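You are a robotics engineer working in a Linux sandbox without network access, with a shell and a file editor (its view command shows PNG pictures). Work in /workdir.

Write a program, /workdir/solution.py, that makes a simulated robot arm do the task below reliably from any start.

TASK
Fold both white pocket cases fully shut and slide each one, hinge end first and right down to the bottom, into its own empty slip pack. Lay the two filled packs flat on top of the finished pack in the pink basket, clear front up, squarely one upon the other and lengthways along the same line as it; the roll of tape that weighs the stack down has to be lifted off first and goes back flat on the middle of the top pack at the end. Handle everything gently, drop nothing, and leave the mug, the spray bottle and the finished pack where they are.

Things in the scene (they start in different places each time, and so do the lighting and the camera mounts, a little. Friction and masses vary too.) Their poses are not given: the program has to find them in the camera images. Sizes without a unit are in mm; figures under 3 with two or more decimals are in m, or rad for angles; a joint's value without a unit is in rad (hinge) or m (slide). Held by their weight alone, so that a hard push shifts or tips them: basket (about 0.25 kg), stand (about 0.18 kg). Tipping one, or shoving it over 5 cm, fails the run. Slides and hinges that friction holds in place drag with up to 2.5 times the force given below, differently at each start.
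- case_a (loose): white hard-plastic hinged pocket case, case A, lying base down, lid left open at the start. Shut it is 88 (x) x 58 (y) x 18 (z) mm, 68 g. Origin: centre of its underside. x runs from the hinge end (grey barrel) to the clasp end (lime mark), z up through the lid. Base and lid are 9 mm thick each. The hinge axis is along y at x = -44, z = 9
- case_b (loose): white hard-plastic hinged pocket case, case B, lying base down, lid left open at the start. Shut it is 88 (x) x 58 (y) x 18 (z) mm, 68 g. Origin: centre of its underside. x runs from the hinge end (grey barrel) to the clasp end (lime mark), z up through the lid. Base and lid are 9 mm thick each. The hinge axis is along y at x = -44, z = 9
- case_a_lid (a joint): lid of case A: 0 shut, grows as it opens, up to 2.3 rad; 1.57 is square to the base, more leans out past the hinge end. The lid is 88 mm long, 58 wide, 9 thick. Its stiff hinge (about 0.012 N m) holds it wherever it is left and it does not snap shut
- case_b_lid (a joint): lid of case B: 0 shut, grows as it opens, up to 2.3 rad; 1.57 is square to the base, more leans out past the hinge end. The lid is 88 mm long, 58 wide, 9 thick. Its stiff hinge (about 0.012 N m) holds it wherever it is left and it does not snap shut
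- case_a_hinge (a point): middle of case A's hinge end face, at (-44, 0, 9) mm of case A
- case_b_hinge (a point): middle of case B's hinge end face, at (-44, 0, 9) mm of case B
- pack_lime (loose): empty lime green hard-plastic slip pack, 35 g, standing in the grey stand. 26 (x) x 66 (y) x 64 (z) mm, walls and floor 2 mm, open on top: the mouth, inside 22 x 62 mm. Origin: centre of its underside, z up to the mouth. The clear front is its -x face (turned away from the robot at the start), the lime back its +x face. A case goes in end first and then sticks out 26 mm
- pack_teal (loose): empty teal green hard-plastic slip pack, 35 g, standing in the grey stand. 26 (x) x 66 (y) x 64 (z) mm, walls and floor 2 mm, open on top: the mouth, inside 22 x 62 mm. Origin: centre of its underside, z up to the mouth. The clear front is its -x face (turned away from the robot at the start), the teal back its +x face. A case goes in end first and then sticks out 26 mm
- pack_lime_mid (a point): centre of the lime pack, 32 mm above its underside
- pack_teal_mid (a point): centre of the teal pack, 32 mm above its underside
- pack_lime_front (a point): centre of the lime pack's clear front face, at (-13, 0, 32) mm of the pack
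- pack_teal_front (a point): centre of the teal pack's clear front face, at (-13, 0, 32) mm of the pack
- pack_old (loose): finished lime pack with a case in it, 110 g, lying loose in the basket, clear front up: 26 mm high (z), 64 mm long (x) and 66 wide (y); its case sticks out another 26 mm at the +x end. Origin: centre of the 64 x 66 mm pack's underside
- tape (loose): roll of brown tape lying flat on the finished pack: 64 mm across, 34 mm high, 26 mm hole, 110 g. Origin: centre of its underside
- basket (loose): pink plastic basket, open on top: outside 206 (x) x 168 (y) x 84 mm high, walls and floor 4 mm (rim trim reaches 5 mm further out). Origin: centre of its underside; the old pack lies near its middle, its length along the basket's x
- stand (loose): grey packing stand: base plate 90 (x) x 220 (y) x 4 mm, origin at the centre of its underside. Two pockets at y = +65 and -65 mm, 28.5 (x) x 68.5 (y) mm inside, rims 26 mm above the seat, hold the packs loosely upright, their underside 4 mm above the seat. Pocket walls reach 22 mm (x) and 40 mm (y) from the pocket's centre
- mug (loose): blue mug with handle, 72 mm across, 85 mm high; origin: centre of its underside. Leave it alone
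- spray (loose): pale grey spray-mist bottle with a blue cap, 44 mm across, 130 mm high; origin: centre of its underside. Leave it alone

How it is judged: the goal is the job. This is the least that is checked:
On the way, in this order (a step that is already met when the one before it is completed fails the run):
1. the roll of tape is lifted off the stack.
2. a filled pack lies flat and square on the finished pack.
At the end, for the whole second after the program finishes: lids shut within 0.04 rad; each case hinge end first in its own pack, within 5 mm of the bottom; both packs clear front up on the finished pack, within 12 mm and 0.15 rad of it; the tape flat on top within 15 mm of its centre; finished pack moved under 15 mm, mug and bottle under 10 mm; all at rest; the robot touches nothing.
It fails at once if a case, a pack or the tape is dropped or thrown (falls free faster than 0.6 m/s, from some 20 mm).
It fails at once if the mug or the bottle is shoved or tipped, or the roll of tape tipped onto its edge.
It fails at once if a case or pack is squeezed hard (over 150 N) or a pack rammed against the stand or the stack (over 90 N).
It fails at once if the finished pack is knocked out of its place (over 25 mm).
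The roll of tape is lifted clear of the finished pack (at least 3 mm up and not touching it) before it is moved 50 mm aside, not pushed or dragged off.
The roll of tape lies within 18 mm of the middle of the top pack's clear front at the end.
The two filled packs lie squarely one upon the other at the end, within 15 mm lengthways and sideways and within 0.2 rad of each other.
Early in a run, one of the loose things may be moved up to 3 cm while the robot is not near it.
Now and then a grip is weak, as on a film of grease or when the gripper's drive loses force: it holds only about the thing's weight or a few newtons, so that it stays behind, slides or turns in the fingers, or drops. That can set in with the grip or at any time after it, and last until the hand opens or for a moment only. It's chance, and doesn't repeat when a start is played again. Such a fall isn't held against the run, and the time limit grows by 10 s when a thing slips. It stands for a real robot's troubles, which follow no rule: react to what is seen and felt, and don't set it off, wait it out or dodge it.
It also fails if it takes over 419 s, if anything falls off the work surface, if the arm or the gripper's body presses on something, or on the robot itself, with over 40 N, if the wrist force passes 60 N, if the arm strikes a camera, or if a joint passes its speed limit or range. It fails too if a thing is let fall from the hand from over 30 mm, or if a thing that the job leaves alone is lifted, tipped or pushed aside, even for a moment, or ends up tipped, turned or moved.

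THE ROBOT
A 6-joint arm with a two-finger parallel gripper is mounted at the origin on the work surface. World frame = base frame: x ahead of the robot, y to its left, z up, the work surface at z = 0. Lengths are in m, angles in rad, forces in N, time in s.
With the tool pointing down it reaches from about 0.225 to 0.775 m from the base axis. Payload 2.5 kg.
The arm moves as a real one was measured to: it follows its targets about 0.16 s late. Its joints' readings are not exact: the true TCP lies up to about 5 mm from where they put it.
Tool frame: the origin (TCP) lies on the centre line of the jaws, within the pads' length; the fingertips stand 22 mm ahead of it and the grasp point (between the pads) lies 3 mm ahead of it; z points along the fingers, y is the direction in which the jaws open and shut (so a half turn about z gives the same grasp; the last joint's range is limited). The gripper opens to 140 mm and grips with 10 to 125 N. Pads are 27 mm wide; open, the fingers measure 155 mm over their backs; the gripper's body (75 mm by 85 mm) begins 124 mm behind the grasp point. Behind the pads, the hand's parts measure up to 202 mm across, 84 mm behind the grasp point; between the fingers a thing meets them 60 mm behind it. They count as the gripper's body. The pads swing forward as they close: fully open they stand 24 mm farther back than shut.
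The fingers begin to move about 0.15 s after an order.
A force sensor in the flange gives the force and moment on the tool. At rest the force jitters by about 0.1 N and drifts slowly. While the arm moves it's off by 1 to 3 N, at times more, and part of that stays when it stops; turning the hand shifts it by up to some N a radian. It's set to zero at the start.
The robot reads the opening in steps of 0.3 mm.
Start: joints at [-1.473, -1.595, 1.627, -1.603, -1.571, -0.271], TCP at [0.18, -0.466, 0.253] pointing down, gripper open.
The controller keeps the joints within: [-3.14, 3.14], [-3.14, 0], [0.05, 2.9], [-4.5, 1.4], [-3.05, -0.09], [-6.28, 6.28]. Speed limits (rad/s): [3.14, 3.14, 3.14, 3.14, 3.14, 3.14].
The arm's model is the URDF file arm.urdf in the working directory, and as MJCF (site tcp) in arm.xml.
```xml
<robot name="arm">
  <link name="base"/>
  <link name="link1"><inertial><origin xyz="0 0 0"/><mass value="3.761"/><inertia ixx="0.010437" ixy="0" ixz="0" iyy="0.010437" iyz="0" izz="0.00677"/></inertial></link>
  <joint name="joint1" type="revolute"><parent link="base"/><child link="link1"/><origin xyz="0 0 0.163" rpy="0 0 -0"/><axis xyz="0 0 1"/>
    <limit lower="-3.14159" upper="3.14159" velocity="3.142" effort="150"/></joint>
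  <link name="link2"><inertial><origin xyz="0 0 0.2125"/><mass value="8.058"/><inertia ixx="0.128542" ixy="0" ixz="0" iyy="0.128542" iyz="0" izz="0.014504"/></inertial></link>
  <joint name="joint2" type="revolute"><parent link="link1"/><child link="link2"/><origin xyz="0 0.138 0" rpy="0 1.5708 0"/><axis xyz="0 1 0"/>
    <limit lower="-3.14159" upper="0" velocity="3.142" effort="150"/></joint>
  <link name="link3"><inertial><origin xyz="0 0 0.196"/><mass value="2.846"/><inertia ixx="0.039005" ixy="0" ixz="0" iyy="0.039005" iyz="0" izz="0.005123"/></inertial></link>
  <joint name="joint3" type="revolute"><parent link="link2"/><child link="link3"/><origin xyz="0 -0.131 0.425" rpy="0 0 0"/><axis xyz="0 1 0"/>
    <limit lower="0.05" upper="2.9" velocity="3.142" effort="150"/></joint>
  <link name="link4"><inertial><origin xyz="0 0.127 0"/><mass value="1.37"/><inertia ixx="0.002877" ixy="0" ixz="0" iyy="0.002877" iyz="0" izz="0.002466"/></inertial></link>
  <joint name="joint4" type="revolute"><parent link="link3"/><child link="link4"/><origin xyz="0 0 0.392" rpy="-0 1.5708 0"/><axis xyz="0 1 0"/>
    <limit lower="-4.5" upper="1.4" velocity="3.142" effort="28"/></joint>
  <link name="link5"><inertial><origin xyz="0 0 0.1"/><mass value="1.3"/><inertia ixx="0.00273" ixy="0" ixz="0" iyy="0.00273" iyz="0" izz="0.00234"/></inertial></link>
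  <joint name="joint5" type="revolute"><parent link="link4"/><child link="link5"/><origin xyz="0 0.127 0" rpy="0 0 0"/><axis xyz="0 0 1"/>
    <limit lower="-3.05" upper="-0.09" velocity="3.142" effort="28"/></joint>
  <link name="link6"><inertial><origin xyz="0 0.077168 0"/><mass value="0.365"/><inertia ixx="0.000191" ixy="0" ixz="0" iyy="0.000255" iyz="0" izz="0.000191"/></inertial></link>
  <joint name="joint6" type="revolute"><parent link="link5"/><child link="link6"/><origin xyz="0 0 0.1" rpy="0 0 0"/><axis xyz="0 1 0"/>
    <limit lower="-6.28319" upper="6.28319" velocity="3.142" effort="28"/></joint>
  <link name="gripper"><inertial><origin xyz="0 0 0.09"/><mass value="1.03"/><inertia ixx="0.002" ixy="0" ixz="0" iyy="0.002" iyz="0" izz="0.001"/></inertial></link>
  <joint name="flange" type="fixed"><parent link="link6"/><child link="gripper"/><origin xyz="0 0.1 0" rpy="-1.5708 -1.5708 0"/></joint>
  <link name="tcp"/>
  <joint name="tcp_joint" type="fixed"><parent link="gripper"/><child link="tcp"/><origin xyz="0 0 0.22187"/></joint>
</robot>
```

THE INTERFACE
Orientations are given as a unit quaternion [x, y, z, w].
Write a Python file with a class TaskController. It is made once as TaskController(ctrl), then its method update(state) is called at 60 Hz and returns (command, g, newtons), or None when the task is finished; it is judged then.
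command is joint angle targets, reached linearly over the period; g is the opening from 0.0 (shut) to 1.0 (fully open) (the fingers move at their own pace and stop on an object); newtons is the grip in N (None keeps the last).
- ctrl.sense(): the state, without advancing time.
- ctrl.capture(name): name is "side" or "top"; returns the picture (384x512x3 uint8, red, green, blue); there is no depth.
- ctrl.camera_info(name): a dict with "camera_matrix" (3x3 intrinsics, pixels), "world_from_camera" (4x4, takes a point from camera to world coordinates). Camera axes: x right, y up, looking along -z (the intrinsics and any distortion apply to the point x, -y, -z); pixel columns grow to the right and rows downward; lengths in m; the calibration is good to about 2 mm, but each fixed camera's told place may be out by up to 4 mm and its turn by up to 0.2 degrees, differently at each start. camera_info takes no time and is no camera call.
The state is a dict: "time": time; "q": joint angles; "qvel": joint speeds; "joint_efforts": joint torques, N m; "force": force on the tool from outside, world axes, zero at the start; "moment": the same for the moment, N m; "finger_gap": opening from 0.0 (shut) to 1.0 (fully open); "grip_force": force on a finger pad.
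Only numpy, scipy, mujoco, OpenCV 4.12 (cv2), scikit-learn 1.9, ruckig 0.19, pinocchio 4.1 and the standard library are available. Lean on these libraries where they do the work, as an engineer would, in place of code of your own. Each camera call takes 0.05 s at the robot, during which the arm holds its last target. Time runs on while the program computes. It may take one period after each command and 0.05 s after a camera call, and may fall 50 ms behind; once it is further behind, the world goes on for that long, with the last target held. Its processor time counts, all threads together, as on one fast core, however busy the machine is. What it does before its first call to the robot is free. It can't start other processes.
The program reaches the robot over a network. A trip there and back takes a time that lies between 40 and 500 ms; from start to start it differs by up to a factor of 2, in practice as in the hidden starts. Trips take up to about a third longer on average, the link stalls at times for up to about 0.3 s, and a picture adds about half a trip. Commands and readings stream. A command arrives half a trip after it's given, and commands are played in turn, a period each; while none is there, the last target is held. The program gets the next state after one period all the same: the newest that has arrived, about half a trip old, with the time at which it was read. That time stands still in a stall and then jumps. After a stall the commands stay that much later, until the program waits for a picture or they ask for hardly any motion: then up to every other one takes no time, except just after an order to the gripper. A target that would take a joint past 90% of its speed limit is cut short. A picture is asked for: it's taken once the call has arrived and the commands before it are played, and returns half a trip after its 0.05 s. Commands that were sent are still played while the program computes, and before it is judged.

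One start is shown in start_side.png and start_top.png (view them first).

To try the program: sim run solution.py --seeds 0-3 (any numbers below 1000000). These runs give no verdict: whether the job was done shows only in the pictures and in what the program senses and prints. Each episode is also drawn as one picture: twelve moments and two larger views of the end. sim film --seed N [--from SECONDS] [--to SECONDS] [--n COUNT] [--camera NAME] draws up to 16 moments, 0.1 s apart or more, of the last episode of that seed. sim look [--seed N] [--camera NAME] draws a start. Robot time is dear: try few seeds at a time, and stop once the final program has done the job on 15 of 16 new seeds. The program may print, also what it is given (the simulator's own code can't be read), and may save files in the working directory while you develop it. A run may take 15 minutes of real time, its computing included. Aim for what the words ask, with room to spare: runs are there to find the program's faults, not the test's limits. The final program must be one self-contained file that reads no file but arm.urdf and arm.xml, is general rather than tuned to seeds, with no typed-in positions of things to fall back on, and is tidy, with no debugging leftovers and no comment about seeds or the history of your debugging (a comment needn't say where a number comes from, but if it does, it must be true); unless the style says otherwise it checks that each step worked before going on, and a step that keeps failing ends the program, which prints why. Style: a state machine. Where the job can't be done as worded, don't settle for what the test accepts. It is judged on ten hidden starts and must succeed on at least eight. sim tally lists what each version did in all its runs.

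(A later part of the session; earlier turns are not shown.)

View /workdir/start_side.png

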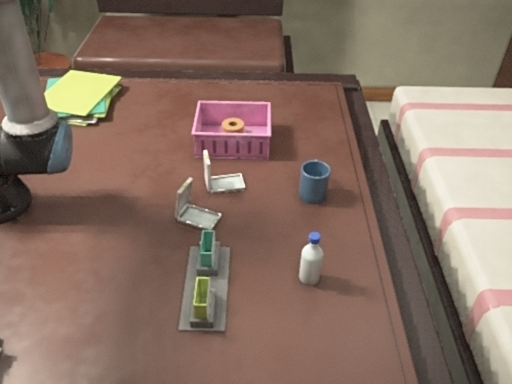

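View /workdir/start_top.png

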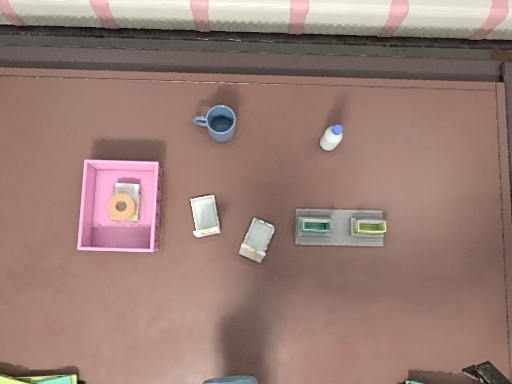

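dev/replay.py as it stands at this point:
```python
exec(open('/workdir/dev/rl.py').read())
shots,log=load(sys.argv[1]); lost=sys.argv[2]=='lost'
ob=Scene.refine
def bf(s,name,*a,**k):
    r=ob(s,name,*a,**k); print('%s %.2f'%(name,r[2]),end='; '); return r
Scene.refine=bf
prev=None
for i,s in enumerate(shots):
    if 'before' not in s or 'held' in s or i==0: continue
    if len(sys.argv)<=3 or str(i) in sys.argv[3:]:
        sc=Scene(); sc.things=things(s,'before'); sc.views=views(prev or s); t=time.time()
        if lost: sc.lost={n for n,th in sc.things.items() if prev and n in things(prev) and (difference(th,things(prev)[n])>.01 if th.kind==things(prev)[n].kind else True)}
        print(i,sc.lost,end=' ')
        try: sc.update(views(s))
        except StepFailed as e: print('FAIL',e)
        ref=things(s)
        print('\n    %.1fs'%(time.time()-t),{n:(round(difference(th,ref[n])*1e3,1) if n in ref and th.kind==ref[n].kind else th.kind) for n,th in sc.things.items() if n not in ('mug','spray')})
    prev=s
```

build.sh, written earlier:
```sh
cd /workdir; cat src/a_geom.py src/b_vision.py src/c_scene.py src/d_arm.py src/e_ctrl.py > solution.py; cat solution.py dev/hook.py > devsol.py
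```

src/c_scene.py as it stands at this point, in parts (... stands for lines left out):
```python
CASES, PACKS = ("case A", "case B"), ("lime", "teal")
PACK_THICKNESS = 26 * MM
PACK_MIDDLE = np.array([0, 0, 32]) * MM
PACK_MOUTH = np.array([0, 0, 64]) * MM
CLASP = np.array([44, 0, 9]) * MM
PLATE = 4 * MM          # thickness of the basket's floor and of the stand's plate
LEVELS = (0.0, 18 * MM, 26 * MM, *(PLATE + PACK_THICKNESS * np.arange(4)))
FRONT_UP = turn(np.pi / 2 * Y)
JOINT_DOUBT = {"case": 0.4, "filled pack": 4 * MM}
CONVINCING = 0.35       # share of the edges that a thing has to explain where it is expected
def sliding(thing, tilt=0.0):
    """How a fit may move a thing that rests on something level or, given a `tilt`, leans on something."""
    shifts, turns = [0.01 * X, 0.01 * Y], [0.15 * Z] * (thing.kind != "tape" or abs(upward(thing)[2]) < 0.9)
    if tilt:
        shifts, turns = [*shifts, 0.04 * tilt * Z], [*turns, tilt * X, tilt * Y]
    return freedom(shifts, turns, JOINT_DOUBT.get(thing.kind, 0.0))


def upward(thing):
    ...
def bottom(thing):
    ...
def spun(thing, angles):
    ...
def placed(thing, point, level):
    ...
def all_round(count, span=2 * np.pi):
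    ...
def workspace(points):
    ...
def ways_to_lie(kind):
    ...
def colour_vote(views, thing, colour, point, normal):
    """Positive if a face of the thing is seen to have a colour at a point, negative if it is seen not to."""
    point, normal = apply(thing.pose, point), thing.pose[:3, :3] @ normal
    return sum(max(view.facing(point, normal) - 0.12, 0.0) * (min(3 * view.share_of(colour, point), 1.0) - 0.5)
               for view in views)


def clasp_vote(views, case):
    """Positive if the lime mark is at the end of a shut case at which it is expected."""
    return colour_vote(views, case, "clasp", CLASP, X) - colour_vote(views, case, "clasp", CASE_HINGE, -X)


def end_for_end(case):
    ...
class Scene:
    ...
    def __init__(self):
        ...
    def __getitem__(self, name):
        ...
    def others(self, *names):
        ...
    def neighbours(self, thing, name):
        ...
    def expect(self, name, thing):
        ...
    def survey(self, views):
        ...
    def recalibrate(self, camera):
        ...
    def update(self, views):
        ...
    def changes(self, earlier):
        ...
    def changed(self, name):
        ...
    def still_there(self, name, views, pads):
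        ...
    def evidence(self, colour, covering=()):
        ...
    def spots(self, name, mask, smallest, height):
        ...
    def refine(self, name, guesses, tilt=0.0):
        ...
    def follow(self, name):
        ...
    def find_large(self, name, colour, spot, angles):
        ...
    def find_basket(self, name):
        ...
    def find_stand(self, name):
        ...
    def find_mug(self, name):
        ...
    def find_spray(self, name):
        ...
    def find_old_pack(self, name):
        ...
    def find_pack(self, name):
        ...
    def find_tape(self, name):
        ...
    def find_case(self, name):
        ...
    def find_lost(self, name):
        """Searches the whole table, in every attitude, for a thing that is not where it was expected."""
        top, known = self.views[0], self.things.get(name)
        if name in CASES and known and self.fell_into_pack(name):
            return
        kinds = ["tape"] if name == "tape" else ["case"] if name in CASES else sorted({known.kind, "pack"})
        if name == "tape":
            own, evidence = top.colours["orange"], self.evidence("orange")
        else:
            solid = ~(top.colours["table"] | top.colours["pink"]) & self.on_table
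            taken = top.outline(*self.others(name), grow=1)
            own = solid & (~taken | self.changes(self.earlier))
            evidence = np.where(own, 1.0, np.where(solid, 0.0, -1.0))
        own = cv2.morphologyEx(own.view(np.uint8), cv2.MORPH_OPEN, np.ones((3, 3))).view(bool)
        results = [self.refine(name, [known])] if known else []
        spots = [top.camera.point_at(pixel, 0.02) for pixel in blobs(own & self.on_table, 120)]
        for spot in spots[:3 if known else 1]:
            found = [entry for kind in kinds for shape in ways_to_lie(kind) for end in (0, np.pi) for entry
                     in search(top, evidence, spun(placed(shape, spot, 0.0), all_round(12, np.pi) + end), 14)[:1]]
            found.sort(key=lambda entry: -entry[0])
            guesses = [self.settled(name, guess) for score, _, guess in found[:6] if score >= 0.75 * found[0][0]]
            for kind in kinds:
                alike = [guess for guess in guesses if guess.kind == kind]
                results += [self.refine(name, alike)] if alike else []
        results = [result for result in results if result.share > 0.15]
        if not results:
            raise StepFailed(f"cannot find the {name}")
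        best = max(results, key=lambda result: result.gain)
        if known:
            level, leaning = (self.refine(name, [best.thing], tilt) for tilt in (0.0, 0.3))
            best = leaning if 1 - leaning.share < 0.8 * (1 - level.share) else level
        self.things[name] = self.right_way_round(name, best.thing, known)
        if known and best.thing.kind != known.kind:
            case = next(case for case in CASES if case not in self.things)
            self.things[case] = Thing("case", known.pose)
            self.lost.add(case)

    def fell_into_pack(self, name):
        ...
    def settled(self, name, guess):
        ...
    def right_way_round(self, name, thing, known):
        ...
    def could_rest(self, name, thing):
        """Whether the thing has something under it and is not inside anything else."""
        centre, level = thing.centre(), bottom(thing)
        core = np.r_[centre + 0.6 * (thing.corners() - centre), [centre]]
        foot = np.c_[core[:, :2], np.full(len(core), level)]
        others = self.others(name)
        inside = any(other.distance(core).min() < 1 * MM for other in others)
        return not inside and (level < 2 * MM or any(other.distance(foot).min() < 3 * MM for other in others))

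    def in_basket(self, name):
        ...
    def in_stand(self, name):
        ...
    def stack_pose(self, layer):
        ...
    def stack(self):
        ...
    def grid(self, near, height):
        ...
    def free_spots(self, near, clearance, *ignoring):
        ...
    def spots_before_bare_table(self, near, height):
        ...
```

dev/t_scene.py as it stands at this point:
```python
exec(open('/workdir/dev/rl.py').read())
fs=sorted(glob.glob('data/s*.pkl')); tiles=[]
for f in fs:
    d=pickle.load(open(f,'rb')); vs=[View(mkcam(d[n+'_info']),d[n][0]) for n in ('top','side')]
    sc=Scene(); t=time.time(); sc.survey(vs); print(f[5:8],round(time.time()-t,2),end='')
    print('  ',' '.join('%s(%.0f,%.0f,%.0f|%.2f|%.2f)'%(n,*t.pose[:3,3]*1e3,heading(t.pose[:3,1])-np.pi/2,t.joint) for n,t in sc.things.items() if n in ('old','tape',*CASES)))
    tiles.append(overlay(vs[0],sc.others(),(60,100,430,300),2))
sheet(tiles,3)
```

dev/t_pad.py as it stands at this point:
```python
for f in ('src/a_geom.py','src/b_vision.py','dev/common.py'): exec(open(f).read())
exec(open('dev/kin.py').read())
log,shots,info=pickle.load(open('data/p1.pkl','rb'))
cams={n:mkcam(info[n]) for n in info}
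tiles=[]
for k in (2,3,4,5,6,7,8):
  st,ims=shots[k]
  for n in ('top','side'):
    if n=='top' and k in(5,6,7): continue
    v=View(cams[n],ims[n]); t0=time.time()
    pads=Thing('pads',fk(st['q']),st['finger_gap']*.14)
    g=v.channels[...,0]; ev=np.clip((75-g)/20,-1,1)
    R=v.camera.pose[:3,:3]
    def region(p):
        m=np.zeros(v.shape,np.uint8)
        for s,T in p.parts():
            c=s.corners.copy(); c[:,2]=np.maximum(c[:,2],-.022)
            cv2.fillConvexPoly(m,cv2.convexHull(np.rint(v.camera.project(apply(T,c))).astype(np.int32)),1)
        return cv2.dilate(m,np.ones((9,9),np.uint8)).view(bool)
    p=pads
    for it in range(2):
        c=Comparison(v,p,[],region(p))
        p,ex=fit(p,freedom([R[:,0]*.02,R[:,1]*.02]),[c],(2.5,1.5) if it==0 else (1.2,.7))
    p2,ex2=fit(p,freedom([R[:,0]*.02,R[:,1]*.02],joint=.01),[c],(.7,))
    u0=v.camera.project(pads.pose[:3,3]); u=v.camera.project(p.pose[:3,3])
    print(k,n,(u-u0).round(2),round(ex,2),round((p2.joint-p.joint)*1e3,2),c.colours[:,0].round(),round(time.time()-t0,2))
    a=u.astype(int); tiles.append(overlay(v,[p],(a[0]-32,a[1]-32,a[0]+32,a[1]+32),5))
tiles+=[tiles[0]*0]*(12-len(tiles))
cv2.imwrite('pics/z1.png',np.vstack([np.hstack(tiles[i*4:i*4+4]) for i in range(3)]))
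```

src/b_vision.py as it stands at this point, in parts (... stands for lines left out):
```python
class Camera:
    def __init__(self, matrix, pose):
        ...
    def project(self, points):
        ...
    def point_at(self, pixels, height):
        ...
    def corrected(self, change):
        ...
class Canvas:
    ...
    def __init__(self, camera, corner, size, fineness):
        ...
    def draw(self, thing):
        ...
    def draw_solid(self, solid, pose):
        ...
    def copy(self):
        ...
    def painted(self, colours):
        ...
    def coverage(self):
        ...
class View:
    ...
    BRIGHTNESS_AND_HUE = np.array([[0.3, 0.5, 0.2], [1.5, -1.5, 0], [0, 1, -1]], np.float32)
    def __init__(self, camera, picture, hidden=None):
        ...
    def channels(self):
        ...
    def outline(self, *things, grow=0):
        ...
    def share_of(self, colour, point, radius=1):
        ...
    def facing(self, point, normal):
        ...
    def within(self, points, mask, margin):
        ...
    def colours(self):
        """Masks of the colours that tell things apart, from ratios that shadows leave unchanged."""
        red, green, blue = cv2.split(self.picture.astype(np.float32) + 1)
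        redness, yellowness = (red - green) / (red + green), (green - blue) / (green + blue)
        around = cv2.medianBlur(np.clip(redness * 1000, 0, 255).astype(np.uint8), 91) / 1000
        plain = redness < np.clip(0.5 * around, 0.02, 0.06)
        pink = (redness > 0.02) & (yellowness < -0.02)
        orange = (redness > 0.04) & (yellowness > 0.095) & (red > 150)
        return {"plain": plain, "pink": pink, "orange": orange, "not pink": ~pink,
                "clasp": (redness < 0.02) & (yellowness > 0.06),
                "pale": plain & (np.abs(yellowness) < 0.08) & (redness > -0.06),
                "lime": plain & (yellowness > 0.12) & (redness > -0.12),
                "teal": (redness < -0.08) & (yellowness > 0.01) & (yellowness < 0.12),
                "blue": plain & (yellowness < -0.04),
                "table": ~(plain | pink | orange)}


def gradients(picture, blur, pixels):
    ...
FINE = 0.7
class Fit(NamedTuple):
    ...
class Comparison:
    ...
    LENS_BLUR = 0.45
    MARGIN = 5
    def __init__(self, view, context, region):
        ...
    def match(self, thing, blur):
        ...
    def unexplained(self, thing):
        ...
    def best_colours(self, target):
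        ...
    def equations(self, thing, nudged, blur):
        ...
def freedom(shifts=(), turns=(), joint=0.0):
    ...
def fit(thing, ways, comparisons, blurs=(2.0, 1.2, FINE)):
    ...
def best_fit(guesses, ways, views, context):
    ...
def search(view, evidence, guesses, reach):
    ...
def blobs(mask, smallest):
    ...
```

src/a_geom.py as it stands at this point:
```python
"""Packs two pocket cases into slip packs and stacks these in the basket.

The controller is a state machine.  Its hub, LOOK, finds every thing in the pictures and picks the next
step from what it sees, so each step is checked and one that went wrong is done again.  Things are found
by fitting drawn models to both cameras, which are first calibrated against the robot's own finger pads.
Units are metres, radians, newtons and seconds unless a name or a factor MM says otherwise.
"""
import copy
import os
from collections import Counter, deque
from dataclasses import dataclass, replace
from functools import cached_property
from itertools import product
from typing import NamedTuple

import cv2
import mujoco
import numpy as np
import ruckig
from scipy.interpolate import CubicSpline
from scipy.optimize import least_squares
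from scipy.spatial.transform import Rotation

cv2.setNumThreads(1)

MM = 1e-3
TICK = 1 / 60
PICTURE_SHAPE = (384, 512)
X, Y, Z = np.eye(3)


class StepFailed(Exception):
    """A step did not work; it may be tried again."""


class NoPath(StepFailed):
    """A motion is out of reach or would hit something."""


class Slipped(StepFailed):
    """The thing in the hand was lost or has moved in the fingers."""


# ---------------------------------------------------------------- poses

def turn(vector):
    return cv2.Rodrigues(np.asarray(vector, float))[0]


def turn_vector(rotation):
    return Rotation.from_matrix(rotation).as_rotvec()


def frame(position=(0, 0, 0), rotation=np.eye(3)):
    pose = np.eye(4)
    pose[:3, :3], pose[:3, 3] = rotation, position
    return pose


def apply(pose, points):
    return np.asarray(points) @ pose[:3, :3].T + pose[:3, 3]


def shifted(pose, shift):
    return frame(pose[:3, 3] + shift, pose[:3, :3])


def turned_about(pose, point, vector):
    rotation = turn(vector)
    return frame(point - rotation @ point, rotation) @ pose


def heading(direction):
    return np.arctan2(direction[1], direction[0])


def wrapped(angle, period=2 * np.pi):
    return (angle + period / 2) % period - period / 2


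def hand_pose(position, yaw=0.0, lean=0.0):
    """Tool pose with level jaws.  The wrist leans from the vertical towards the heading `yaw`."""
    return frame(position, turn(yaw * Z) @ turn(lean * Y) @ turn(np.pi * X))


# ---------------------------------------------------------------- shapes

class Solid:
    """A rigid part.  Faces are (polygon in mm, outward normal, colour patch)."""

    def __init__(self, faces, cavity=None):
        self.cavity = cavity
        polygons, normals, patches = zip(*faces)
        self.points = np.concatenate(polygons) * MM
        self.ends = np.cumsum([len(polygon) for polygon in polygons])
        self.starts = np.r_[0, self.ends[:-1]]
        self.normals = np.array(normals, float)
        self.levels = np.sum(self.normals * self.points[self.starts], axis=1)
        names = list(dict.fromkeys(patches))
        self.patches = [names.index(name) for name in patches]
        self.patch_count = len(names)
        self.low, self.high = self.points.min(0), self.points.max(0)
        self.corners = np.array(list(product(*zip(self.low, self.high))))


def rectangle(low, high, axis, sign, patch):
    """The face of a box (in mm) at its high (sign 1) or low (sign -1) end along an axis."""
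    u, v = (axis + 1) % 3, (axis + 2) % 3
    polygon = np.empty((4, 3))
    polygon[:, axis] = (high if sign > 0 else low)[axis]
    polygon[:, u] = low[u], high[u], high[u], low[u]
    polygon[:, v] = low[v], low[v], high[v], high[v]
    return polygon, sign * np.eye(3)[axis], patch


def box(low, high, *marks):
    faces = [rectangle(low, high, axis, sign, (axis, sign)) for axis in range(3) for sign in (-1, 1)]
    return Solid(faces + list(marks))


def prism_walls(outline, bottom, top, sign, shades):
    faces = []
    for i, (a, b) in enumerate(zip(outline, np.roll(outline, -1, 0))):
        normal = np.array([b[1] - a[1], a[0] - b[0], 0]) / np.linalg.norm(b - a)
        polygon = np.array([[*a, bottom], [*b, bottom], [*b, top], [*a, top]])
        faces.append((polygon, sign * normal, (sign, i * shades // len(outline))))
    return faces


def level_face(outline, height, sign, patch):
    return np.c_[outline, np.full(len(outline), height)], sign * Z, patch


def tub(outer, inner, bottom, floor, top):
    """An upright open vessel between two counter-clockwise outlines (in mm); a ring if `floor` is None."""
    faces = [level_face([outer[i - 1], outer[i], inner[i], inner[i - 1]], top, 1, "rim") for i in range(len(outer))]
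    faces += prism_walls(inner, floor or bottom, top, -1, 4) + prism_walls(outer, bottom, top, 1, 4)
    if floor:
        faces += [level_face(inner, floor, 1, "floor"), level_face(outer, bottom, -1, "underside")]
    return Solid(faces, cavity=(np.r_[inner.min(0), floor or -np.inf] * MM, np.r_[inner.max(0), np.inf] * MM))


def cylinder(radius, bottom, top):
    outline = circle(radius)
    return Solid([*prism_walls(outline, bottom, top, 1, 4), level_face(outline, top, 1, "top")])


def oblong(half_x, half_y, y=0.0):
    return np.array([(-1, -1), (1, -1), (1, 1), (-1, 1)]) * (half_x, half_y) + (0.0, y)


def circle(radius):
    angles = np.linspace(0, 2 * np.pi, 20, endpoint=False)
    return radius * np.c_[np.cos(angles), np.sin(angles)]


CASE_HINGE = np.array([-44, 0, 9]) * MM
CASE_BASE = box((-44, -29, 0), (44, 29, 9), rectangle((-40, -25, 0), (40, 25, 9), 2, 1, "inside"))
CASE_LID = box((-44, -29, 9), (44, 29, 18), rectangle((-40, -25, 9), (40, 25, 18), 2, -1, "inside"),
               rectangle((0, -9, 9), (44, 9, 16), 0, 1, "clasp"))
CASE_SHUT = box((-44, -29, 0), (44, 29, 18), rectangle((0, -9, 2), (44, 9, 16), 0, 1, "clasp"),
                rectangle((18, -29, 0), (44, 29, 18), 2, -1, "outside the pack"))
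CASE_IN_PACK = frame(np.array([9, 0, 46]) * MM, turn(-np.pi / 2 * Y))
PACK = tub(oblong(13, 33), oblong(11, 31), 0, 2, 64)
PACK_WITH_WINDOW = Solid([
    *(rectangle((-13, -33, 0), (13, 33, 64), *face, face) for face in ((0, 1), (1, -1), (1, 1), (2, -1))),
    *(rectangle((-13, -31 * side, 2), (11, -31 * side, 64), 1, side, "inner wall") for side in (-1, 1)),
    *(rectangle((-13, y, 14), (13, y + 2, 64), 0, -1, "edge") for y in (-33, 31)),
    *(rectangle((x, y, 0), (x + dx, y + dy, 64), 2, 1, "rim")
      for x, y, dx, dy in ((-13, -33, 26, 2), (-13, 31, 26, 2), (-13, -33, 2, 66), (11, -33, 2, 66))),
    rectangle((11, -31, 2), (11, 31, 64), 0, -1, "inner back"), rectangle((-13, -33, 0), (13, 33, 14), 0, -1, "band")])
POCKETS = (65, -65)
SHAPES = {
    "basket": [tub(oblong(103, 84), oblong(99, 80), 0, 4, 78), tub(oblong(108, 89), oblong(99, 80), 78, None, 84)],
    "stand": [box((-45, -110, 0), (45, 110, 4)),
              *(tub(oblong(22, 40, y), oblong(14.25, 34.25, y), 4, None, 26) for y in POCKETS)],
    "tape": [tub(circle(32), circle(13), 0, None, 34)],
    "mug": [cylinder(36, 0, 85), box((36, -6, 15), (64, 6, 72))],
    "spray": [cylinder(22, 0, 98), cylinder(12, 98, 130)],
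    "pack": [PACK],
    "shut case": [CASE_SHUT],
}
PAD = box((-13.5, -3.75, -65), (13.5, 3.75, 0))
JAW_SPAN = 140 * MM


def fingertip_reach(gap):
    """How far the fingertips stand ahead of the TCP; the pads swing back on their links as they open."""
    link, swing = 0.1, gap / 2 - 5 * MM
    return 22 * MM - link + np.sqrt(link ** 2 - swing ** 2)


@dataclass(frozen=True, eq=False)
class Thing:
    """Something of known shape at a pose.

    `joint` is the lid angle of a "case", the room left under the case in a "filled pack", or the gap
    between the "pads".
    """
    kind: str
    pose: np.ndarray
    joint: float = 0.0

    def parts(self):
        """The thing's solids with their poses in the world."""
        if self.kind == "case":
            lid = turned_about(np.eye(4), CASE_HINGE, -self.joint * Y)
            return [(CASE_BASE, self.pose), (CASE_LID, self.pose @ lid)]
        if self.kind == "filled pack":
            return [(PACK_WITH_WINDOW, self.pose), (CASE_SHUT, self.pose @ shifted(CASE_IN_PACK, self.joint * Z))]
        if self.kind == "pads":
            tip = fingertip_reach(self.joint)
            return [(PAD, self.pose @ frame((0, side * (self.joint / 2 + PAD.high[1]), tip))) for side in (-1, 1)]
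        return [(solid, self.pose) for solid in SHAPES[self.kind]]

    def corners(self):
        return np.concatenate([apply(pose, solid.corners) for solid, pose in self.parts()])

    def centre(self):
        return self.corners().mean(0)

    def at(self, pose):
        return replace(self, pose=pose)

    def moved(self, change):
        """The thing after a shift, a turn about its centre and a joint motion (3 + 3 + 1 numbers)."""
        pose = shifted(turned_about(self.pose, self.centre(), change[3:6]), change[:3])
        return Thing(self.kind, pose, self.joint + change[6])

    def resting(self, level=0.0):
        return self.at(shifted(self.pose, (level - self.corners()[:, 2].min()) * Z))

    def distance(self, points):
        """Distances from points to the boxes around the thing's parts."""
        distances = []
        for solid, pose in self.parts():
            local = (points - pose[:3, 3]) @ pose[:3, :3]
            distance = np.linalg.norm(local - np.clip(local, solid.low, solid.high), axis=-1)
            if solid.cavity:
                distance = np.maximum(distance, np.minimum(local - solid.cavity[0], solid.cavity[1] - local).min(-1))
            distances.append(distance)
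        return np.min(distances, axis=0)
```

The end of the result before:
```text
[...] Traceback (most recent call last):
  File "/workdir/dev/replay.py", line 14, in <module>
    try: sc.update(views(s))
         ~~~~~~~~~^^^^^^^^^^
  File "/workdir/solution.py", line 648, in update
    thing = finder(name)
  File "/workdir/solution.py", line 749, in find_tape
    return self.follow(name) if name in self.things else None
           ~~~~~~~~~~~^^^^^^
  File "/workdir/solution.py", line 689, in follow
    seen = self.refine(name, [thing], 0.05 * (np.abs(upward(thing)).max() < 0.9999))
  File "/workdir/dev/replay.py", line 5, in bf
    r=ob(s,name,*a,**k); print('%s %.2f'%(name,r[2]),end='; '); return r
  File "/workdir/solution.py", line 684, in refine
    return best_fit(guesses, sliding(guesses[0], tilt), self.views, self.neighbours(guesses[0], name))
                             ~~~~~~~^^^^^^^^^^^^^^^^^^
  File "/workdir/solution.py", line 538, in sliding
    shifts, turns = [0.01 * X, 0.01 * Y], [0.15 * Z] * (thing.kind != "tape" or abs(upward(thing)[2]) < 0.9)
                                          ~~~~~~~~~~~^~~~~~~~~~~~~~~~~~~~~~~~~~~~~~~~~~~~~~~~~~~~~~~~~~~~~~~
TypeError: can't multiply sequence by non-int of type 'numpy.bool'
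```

```bash
cd /workdir; python - <<'E'
exec(open('dev/ed.py').read())
sub('c_scene.py','''    shifts, turns = [0.01 * X, 0.01 * Y], [0.15 * Z] * (thing.kind != "tape" or abs(upward(thing)[2]) < 0.9)
''','''    round_from_above = thing.kind == "tape" and abs(upward(thing)[2]) > 0.9
    shifts, turns = [0.01 * X, 0.01 * Y], [] if round_from_above else [0.15 * Z]
''')
E
sh build.sh; export OMP_NUM_THREADS=1; python dev/t_scene.py; python dev/replay.py 005715 no | sed 's/np.float64//g';python dev/replay.py 005715 lost | sed 's/np.float64//g'
```

```text
s0_ 3.43   old(523,316,17|0.07|0.00) tape(556,316,26|0.88|0.00) case A(490,-24,0|-0.31|1.83) case B(555,114,0|-0.18|1.74)
s10 3.19   old(504,307,17|-0.17|0.00) tape(540,304,26|-3.14|0.00) case A(506,103,0|-0.17|1.94) case B(545,-57,0|0.24|1.28)
5 set() basket 0.58; stand 0.43; lime 0.65; teal 0.65; tape 0.63; case A 0.68; case B 0.70; 
    3.2s {'basket': (0.1), 'stand': (0.2), 'old': (2.8), 'lime': (0.1), 'teal': (0.0), 'tape': (0.1), 'case A': (0.2), 'case B': (0.4)}
9 set() basket 0.65; stand 0.49; lime 0.66; teal 0.64; tape 0.79; case A 0.68; case B 0.70; 
    2.8s {'basket': (0.1), 'stand': (0.1), 'old': (1.1), 'lime': (0.2), 'teal': (0.1), 'tape': (0.0), 'case A': (0.6), 'case B': (0.5)}
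11 set() basket 0.66; stand 0.49; lime 0.66; teal 0.65; tape 0.79; case A 0.79; case B 0.68; 
    3.0s {'basket': (0.1), 'stand': (0.0), 'old': (1.1), 'lime': (0.2), 'teal': (0.1), 'tape': (0.1), 'case A': (0.3), 'case B': (0.1)}
13 set() basket 0.65; stand 0.49; lime 0.66; teal 0.65; tape 0.78; case A 0.90; case B 0.70; 
    3.0s {'basket': (0.1), 'stand': (0.1), 'old': (1.1), 'lime': (0.1), 'teal': (0.0), 'tape': (0.1), 'case A': (0.0), 'case B': (0.3)}
15 set() basket 0.68; stand 0.49; lime 0.66; teal 0.65; tape 0.79; case A 0.91; case B 0.80; 
    2.7s {'basket': (0.0), 'stand': (0.0), 'old': (1.1), 'lime': (0.2), 'teal': (0.1), 'tape': (0.0), 'case A': (0.3), 'case B': (0.6)}
17 set() basket 0.69; stand 0.49; lime 0.66; teal 0.65; tape 0.79; case A 0.90; case B 0.90; 
    2.1s {'basket': (0.2), 'stand': (0.0), 'old': (1.2), 'lime': (0.1), 'teal': (0.1), 'tape': (0.1), 'case A': (0.2), 'case B': (0.1)}
22 set() basket 0.69; stand 0.49; lime 0.75; teal 0.65; tape 0.79; case B 0.90; 
    2.0s {'basket': (0.1), 'stand': (0.0), 'old': (1.1), 'lime': (0.2), 'teal': (0.0), 'tape': (0.1), 'case B': (0.1)}
27 set() basket 0.70; stand 0.49; lime 0.75; teal 0.77; tape 0.79; 
    2.1s {'basket': (0.2), 'stand': (0.1), 'old': (1.1), 'lime': (0.3), 'teal': (0.5), 'tape': (0.0)}
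31 set() basket 0.70; stand 0.62; lime 0.79; teal 0.76; tape 0.78; 
    2.2s {'basket': (0.1), 'stand': (0.2), 'old': (1.1), 'lime': (0.6), 'teal': (0.5), 'tape': (0.1)}
35 set() basket 0.70; stand 0.62; lime 0.76; teal 0.76; tape 0.78; 
    2.4s {'basket': (0.1), 'stand': (0.2), 'old': (0.0), 'lime': (0.9), 'teal': (0.5), 'tape': (0.1)}
39 set() basket 0.71; stand 0.71; lime 0.76; teal 0.79; tape 0.79; 
    2.3s {'basket': (0.1), 'stand': (0.2), 'old': (0.0), 'lime': (0.8), 'teal': (0.9), 'tape': (0.1)}
5 set() basket 0.58; stand 0.43; lime 0.65; teal 0.65; tape 0.63; case A 0.68; case B 0.70; 
    2.8s {'basket': (0.1), 'stand': (0.2), 'old': (2.8), 'lime': (0.1), 'teal': (0.0), 'tape': (0.1), 'case A': (0.2), 'case B': (0.4)}
9 {'tape'} basket 0.65; stand 0.49; lime 0.66; teal 0.64; case A 0.68; case B 0.70; tape 0.79; tape 0.16; tape 0.79; tape 0.81; 
    4.2s {'basket': (0.1), 'stand': (0.1), 'old': (1.1), 'lime': (0.2), 'teal': (0.1), 'tape': (0.0), 'case A': (0.6), 'case B': (0.5)}
11 {'case A'} basket 0.66; stand 0.49; lime 0.66; teal 0.65; tape 0.79; case B 0.64; case A 0.79; case A 0.80; case A 0.79; case A 0.82; 
    4.7s {'basket': (0.1), 'stand': (0.0), 'old': (1.1), 'lime': (0.2), 'teal': (0.1), 'tape': (0.1), 'case A': (0.2), 'case B': (0.1)}
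13 {'case A'} basket 0.65; stand 0.49; lime 0.66; teal 0.65; tape 0.78; case B 0.70; case A 0.90; case A 0.87; case A 0.90; case A 0.91; 
    5.4s {'basket': (0.1), 'stand': (0.1), 'old': (1.1), 'lime': (0.1), 'teal': (0.0), 'tape': (0.1), 'case A': (0.1), 'case B': (0.3)}
15 {'case B'} basket 0.68; stand 0.49; lime 0.66; teal 0.65; tape 0.79; case A 0.91; case B 0.80; case B 0.79; case B 0.80; case B 0.82; 
    4.8s {'basket': (0.0), 'stand': (0.0), 'old': (1.1), 'lime': (0.2), 'teal': (0.1), 'tape': (0.0), 'case A': (0.3), 'case B': (0.8)}
17 {'case B'} basket 0.69; stand 0.49; lime 0.66; teal 0.65; tape 0.79; case A 0.90; case B 0.90; case B 0.87; case B 0.90; case B 0.91; 
    6.7s {'basket': (0.2), 'stand': (0.0), 'old': (1.2), 'lime': (0.1), 'teal': (0.1), 'tape': (0.1), 'case A': (0.2), 'case B': (105.6)}
22 {'lime'} basket 0.69; stand 0.36; teal 0.65; tape 0.79; case B 0.90; lime 0.75; lime -0.01; lime -0.06; lime 0.75; lime 0.77; 
    5.3s {'basket': (0.1), 'stand': (0.0), 'old': (0.0), 'lime': (0.2), 'teal': (0.0), 'tape': (0.1), 'case B': (0.1)}
27 {'teal'} basket 0.70; stand 0.29; lime 0.64; tape 0.79; teal 0.77; teal 0.28; teal 0.34; teal 0.77; teal 0.77; 
    5.0s {'basket': (0.2), 'stand': (0.1), 'old': (0.0), 'lime': (0.4), 'teal': (0.5), 'tape': (0.0)}
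31 {'lime'} basket 0.70; stand 0.62; teal 0.76; tape 0.78; lime 0.79; lime 0.78; lime 0.48; lime -0.97; lime -1.31; lime 0.79; lime 0.90; 
    10.4s {'basket': (0.1), 'stand': (0.2), 'old': (0.0), 'lime': (6.2), 'teal': (0.5), 'tape': (0.1)}
35 {'lime'} basket 0.61; stand 0.62; teal 0.76; tape 0.78; lime 0.76; lime 0.75; lime 0.36; lime 0.76; lime 0.79; 
    4.3s {'basket': (0.1), 'stand': (0.2), 'old': (0.0), 'lime': (0.9), 'teal': (0.5), 'tape': (0.1)}
39 {'teal'} basket 0.71; stand 0.71; tape 0.79; teal 0.79; teal 0.79; teal 0.46; teal -0.91; teal -1.10; teal 0.79; teal 0.89; 
    7.5s {'basket': (0.1), 'stand': (0.2), 'old': (0.0), 'lime': (0.0), 'teal': (6.8), 'tape': (0.1)}
Traceback (most recent call last):
  File "/workdir/dev/t_scene.py", line 5, in <module>
    sc=Scene(); t=time.time(); sc.survey(vs); print(f[5:8],round(time.time()-t,2),end='')
                               ~~~~~~~~~^^^^
  File "/workdir/solution.py", line 628, in survey
    self.update(views[:1])
    ~~~~~~~~~~~^^^^^^^^^^^
  File "/workdir/solution.py", line 656, in update
    self.find_lost(name)
    ~~~~~~~~~~~~~~^^^^^^
  File "/workdir/solution.py", line 787, in find_lost
    raise StepFailed(f"cannot find the {name}")
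solution.StepFailed: cannot find the tape
```

```bash
cd /workdir; cat > dev/t2.py <<'E'
exec(open('/workdir/dev/rl.py').read())
shots,log=load('005715'); tiles=[]
for i,n in ((31,'lime'),(39,'teal'),(13,'case A'),(9,'tape'),(27,'teal'),(13,'lime'),(13,'teal')):
    s=shots[i]; sc=Scene(); sc.things=things(s); sc.views=vs=views(s)
    r=sc.refine(n,[sc[n]],.3); print(n,r.share,((r.thing.centre()-sc[n].centre())*1e3).round(1),turn_vector(r.thing.pose[:3,:3]@sc[n].pose[:3,:3].T).round(3),r.thing.joint)
    for v in vs:
        q=best_fit([sc[n]],sliding(sc[n]),[v],sc.neighbours(sc[n],n)); print('    single',round(q.share,2),((q.thing.centre()-sc[n].centre())*1e3).round(1))
        if i>30: tiles+=[tile(v,[sc[n]],sc[n].centre(),28,8),tile(v,[r.thing],sc[n].centre(),28,8)]
sheet(tiles,4)
ob=Scene.refine
def bf(s,name,g,*a,**k):
    r=ob(s,name,g,*a,**k); print('%s %.2f'%(name,r[2]),[(x.centre()*1e3).round() for x in g] if name=='tape' else ''); return r
Scene.refine=bf
d=pickle.load(open(glob.glob('data/s11*')[0],'rb')); vs=[View(mkcam(d[n+'_info']),d[n][0]) for n in ('top','side')]
sc=Scene()
try: sc.survey(vs)
except Exception as e: print(e, vs[0].colours['orange'].sum(), blobs(vs[0].colours['orange'],100))
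E
python dev/t2.py
```

View /workdir/pics/z1.png

```text
lime 0.8998948647625552 [ 0.   1.4 -3.5] [ 0.048 -0.027  0.008] 0.0019379779214438297
    single 0.89 [-0.6  0.8  0. ]
    single 0.88 [ 0.  -3.3  0. ]
teal 0.887518062699532 [-0.   2.  -3.3] [ 0.044 -0.036  0.012] 0.0019352182614712987
    single 0.88 [-0.7  1.7  0. ]
    single 0.87 [-0.1 -2.4  0. ]
case A 0.9119556415506428 [-0.4  0.7 -4.4] [0.102 0.118 0.004] 0.12301737773831194
    single 0.91 [ 0.7 -0.2 -2.2]
    single 0.89 [-0.4  0.5 -0.3]
tape 0.8139820047348916 [ 0.1  1.4 -1.9] [ 0.014 -0.019  0.   ] 0.0
    single 0.8 [-0.3  0.7  0. ]
    single 0.84 [ 0.4 -1.8  0. ]
teal 0.7702642429126667 [-0.3  0.6 -1. ] [0.001 0.007 0.012] 0.001042522212919012
    single 0.74 [1.4 1.1 0.1]
    single 0.83 [ 0.1 -0.7  0.5]
lime 0.6651916974673922 [ 0.3  0.3 -1.3] [-0.003 -0.012  0.001] 0.0
    single 0.65 [0.7 1.  0. ]
    single 0.71 [-0.3 -1.3  0. ]
teal 0.6503008294299244 [ 0.   0.6 -0.9] [ 0.01  -0.002  0.002] 0.0
    single 0.66 [1.9 0.6 0. ]
    single 0.76 [-0.3 -0.6  0. ]
basket 0.55 
stand 0.35 
lime 0.60 
teal 0.54 
tape 0.14 [array([575., 283.,  58.]), array([575., 283.,  58.])]
cannot find the tape 312 [array([120.98387097, 195.73225806])]
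```

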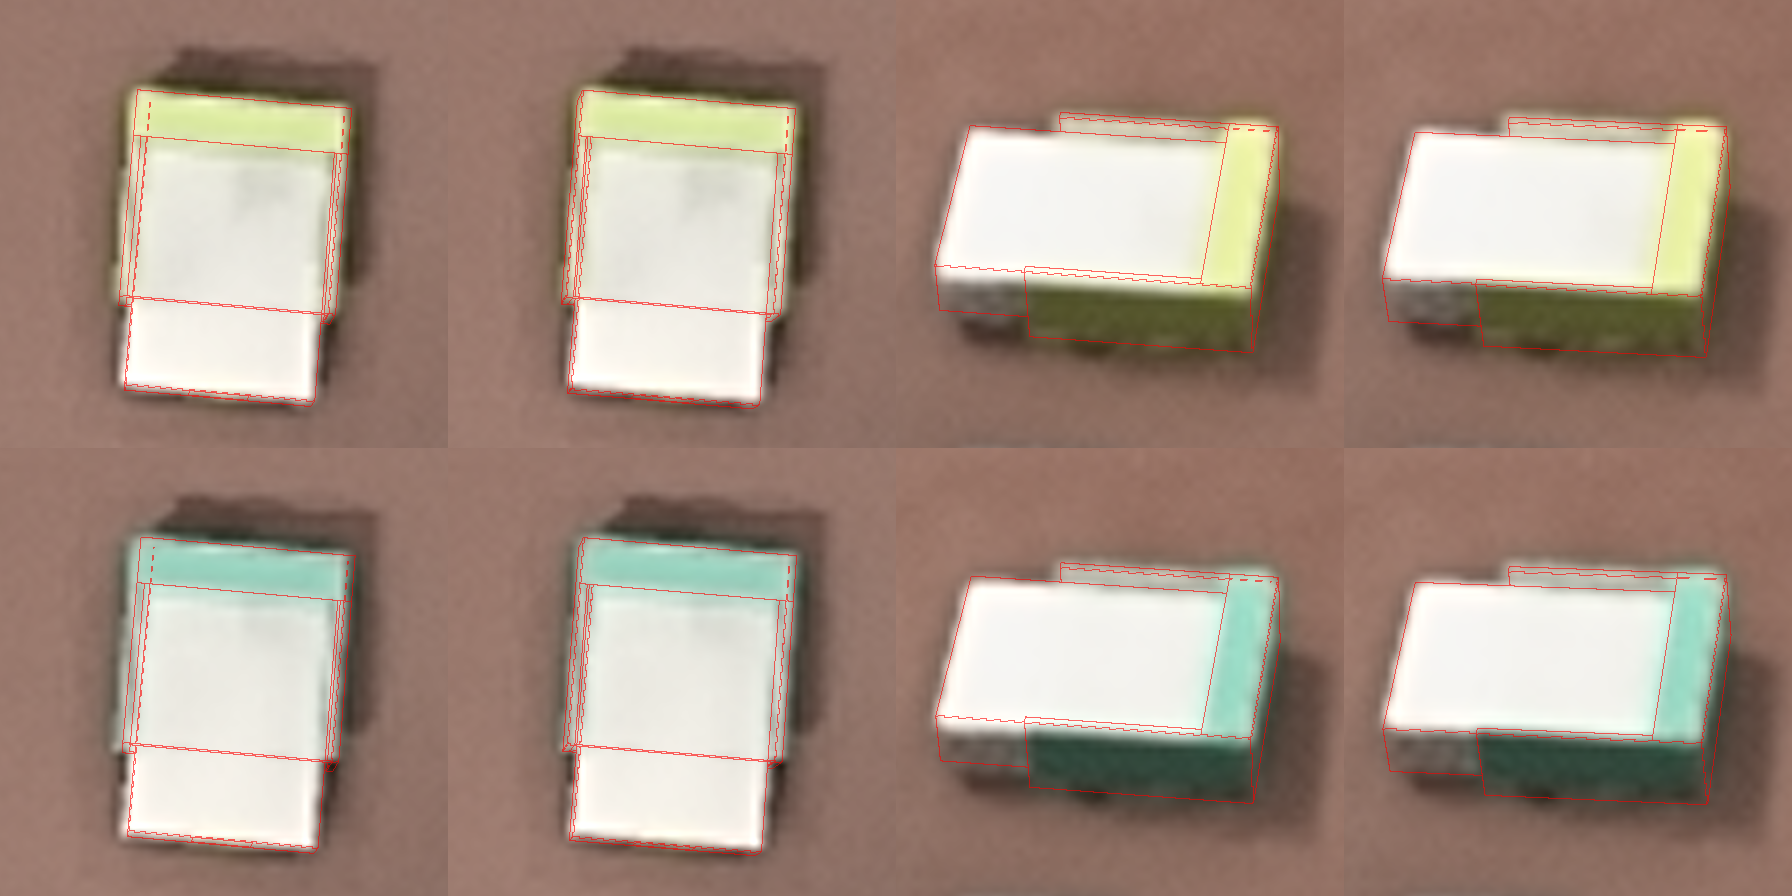

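```bash
cd /workdir; cat > dev/t3.py <<'E'
exec(open('/workdir/dev/rl.py').read())
pos={'s0_':(556,315),'s10':(540,303),'s11':(579,286),'s1_':(575,299),'s2_':(580,295),'s3_':(556,296),'s4_':(541,282),'s5_':(564,312),'s6_':(555,311),'s7_':(563,314),'s8_':(565,288),'s9_':(579,296)}
for f in sorted(glob.glob('data/s*.pkl')):
    d=pickle.load(open(f,'rb')); v=View(mkcam(d['top_info']),d['top'][0])
    P=np.c_[circle(.022)+np.array(pos[f[5:8]])/1e3,np.full(20,.064)]; u=np.rint(v.camera.project(P)).astype(int)
    c=v.picture[u[:,1],u[:,0]].astype(float); r,g,b=c.T; R,G,B=cv2.split(v.picture[150:330,60:450].astype(float))
    print(f[5:8],np.median(c,0),np.percentile((g-b)/(g+b),[5,50]).round(3),np.percentile((r-g)/(r+g),[5,50]).round(3),'table',np.percentile(((G-B)/(G+B))[110:],[1,50,99.9]).round(3),v.colours['orange'].sum())
shots,log=load('005715')
for gam in (1,1.5,2.2):
  print(gam)
  for i,n in ((31,'lime'),(13,'case A'),(5,'case A'),(9,'tape'),(27,'teal'),(13,'lime'),(13,'teal')):
    s=shots[i]; sc=Scene(); sc.things=things(s); vs=[View(v.camera,255*(v.picture/255.)**gam,v.hidden) for v in views(s)]
    o=[best_fit([sc[n]],sliding(sc[n]),[v],sc.neighbours(sc[n],n)) for v in vs]
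    print('   ',n,[round(float(q.share),2) for q in o],((o[0].thing.centre()-o[1].thing.centre())*1e3).round(1))
E
python dev/t3.py
```

```text
s0_ [235.  190.  146.5] [0.124 0.128] [0.104 0.108] table [-0.035  0.047  0.083] 439
s10 [185.  146.5 110.5] [0.133 0.139] [0.114 0.116] table [-0.096  0.051  0.091] 448
s11 [224. 179. 142.] [0.107 0.115] [0.111 0.113] table [0.022 0.039 0.07 ] 312
s1_ [242.5 196.5 155.5] [0.113 0.116] [0.102 0.106] table [0.023 0.042 0.054] 418
s2_ [216.  173.  132.5] [0.123 0.13 ] [0.109 0.112] table [0.038 0.05  0.094] 433
s3_ [234.5 192.  157. ] [0.087 0.1  ] [0.092 0.099] table [0.007 0.043 0.099] 217
s4_ [243. 198. 157.] [0.114 0.116] [0.1   0.101] table [0.036 0.048 0.087] 383
s5_ [234.5 192.  153.5] [0.105 0.113] [0.093 0.098] table [0.019 0.042 0.054] 336
s6_ [217. 173. 133.] [0.127 0.133] [0.109 0.111] table [0.024 0.045 0.068] 490
s7_ [234.  187.5 149. ] [0.11  0.116] [0.106 0.109] table [0.027 0.038 0.049] 348
s8_ [236.  188.  146.5] [0.12  0.123] [0.11  0.112] table [0.    0.044 0.084] 417
s9_ [228.  182.  141.5] [0.12  0.124] [0.109 0.111] table [0.024 0.047 0.065] 415
1
    lime [0.89, 0.88] [-0.6  4.1  0. ]
    case A [0.91, 0.89] [ 1.  -0.7 -1.9]
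    case A [0.76, 0.64] [-1.3  1.3  0.3]
    tape [0.8, 0.84] [-0.7  2.5  0. ]
    teal [0.74, 0.83] [ 1.3  1.8 -0.3]
    lime [0.65, 0.71] [1.  2.4 0. ]
    teal [0.66, 0.76] [2.2 1.2 0. ]
1.5
    lime [0.91, 0.9] [-0.6  4.   0. ]
    case A [0.92, 0.91] [ 0.6 -0.1 -0.4]
    case A [0.77, 0.64] [-1.1  1.1  0.2]
    tape [0.86, 0.88] [-0.6  2.5  0. ]
    teal [0.76, 0.83] [ 1.3  1.9 -0.2]
    lime [0.65, 0.69] [1.  2.1 0. ]
    teal [0.66, 0.74] [2.3 1.2 0. ]
2.2
    lime [0.92, 0.92] [-0.7  3.9  0. ]
    case A [0.94, 0.92] [ 0.7  0.1 -1.6]
    case A [0.77, 0.65] [-1.3  1.3  0.2]
    tape [0.9, 0.92] [-0.7  2.4  0. ]
    teal [0.78, 0.83] [ 1.1  2.2 -0.2]
    lime [0.67, 0.68] [0.8 2.  0. ]
    teal [0.65, 0.7] [2.4 1.  0. ]
```

```bash
cd /workdir; python - <<'E'
exec(open('dev/ed.py').read())
sub('b_vision.py','yellowness > 0.095','yellowness > 0.075')
sub('a_geom.py','''top, 1, "rim") for i in range(len(outer))]''','''top, 1, ("rim", i * 4 // len(outer)))
             for i in range(len(outer))]''')
sub('a_geom.py','''            return [(PACK_WITH_WINDOW, self.pose), (CASE_SHUT, self.pose @ shifted(CASE_IN_PACK, self.joint * Z))]''','''            sag = -2 * MM * self.pose[2, 0] * X
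            return [(PACK_WITH_WINDOW, self.pose), (CASE_SHUT, self.pose @ shifted(CASE_IN_PACK, sag + self.joint * Z))]''')
between('c_scene.py','        core = np.r_[centre + 0.6','        others = self.others(name)','''        core = np.r_[centre + (0.6, 0.6, 0.85) * (thing.corners() - centre), [centre]]
        foot = np.c_[core[:, :2], np.full(len(core), level)]
''')
sub('c_scene.py','other.distance(core).min() < 1 * MM','other.distance(core).min() < 0.5 * MM')
between('c_scene.py','''    return sum(max(view.facing''','def clasp_vote','''    return sum(max(view.facing(point, normal) - 0.05, 0.0) if view.share_of(colour, point) > 0.2
               else -max(view.facing(point, normal) - 0.3, 0.0) for view in views)


''')
sub('c_scene.py','''            best = leaning if 1 - leaning.share < 0.8 * (1 - level.share) else level''','''            leans = np.abs(upward(leaning.thing)).max() < 0.99 and 1 - leaning.share < 0.8 * (1 - level.share)
            best = leaning if leans else level''')
E
sh build.sh; export OMP_NUM_THREADS=1; python dev/t_scene.py; python dev/t3.py | sed -n 13,20p; python dev/replay.py 005715 lost 17 31| sed 's/np.float64//g'; sed -i 's/sc.update(\[View.*r.q=r.park_q$/sc.survey([View(r.cameras[0],d["top"][0]),View(r.cameras[1],d["side"][0])]); r.q=r.park_q/' dev/fake.py
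```

```text
s0_ 3.89   old(523,315,17|0.09|0.00) tape(556,315,30|0.26|0.00) case A(490,-24,0|-0.31|1.83) case B(555,114,0|-0.18|1.74)
s10 3.28   old(504,306,17|-0.16|0.00) tape(539,303,30|1.05|0.00) case A(506,103,0|-0.17|1.94) case B(545,-57,0|0.24|1.28)
s11 3.64   old(547,281,17|-0.02|0.00) tape(578,286,30|-0.10|0.00) case A(507,-40,0|0.08|1.91) case B(524,95,0|-0.19|1.73)
s1_ 3.64   old(542,298,17|-0.08|0.00) tape(575,299,30|1.31|0.00) case A(536,100,0|-0.07|1.83) case B(539,-39,0|0.38|1.40)
s2_ 3.26   old(544,299,17|-0.16|0.00) tape(579,295,30|-2.62|0.00) case A(518,99,0|0.36|1.95) case B(505,-54,0|0.10|1.70)
s3_ 3.83   old(525,298,17|-0.15|0.00) tape(556,296,30|-2.99|0.00) case A(511,115,0|0.30|2.00) case B(494,-57,0|0.15|1.78)
s4_ 3.06   old(508,287,17|-0.04|0.00) tape(541,282,30|0.52|0.00) case A(553,101,0|-0.32|1.95) case B(484,-41,0|0.22|1.76)
s5_ 3.59   old(534,309,17|-0.11|0.00) tape(564,312,30|0.79|0.00) case A(549,-59,0|0.31|1.65) case B(535,112,0|-0.40|1.60)
s6_ 3.75   old(527,310,17|0.06|0.00) tape(555,311,30|0.52|0.00) case A(482,89,0|-0.09|1.40) case B(530,-48,0|-0.23|1.53)
1
    lime [0.89, 0.86] [-0.4  3.6  0. ]
    case A [0.91, 0.89] [ 1.  -0.7 -1.9]
    case A [0.76, 0.64] [-1.3  1.3  0.3]
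    tape [0.81, 0.85] [-0.7  2.5  0. ]
    teal [0.74, 0.82] [ 1.   1.4 -0.7]
    lime [0.62, 0.78] [1.  1.3 0. ]
    teal [0.69, 0.81] [1.8 0.7 0. ]
17 {'case B'} basket 0.70; stand 0.53; lime 0.69; teal 0.71; tape 0.80; case A 0.90; case B 0.90; case B 0.87; case B 0.90; case B 0.91; 
    6.2s {'basket': (0.1), 'stand': (0.2), 'old': (1.7), 'lime': (0.5), 'teal': (0.4), 'tape': (0.2), 'case A': (0.2), 'case B': (0.1)}
31 {'lime'} basket 0.71; stand 0.63; teal 0.77; tape 0.79; lime 0.81; lime 0.80; lime 0.54; lime -1.03; lime -1.46; lime 0.81; lime 0.90; 
    7.8s {'basket': (0.1), 'stand': (0.1), 'old': (0.0), 'lime': (0.9), 'teal': (0.4), 'tape': (0.2)}
Traceback (most recent call last):
  File "/workdir/dev/t_scene.py", line 5, in <module>
    sc=Scene(); t=time.time(); sc.survey(vs); print(f[5:8],round(time.time()-t,2),end='')
                               ~~~~~~~~~^^^^
  File "/workdir/solution.py", line 630, in survey
    self.update(views[:1])
    ~~~~~~~~~~~^^^^^^^^^^^
  File "/workdir/solution.py", line 658, in update
    self.find_lost(name)
    ~~~~~~~~~~~~~~^^^^^^
  File "/workdir/solution.py", line 789, in find_lost
    raise StepFailed(f"cannot find the {name}")
solution.StepFailed: cannot find the tape
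```

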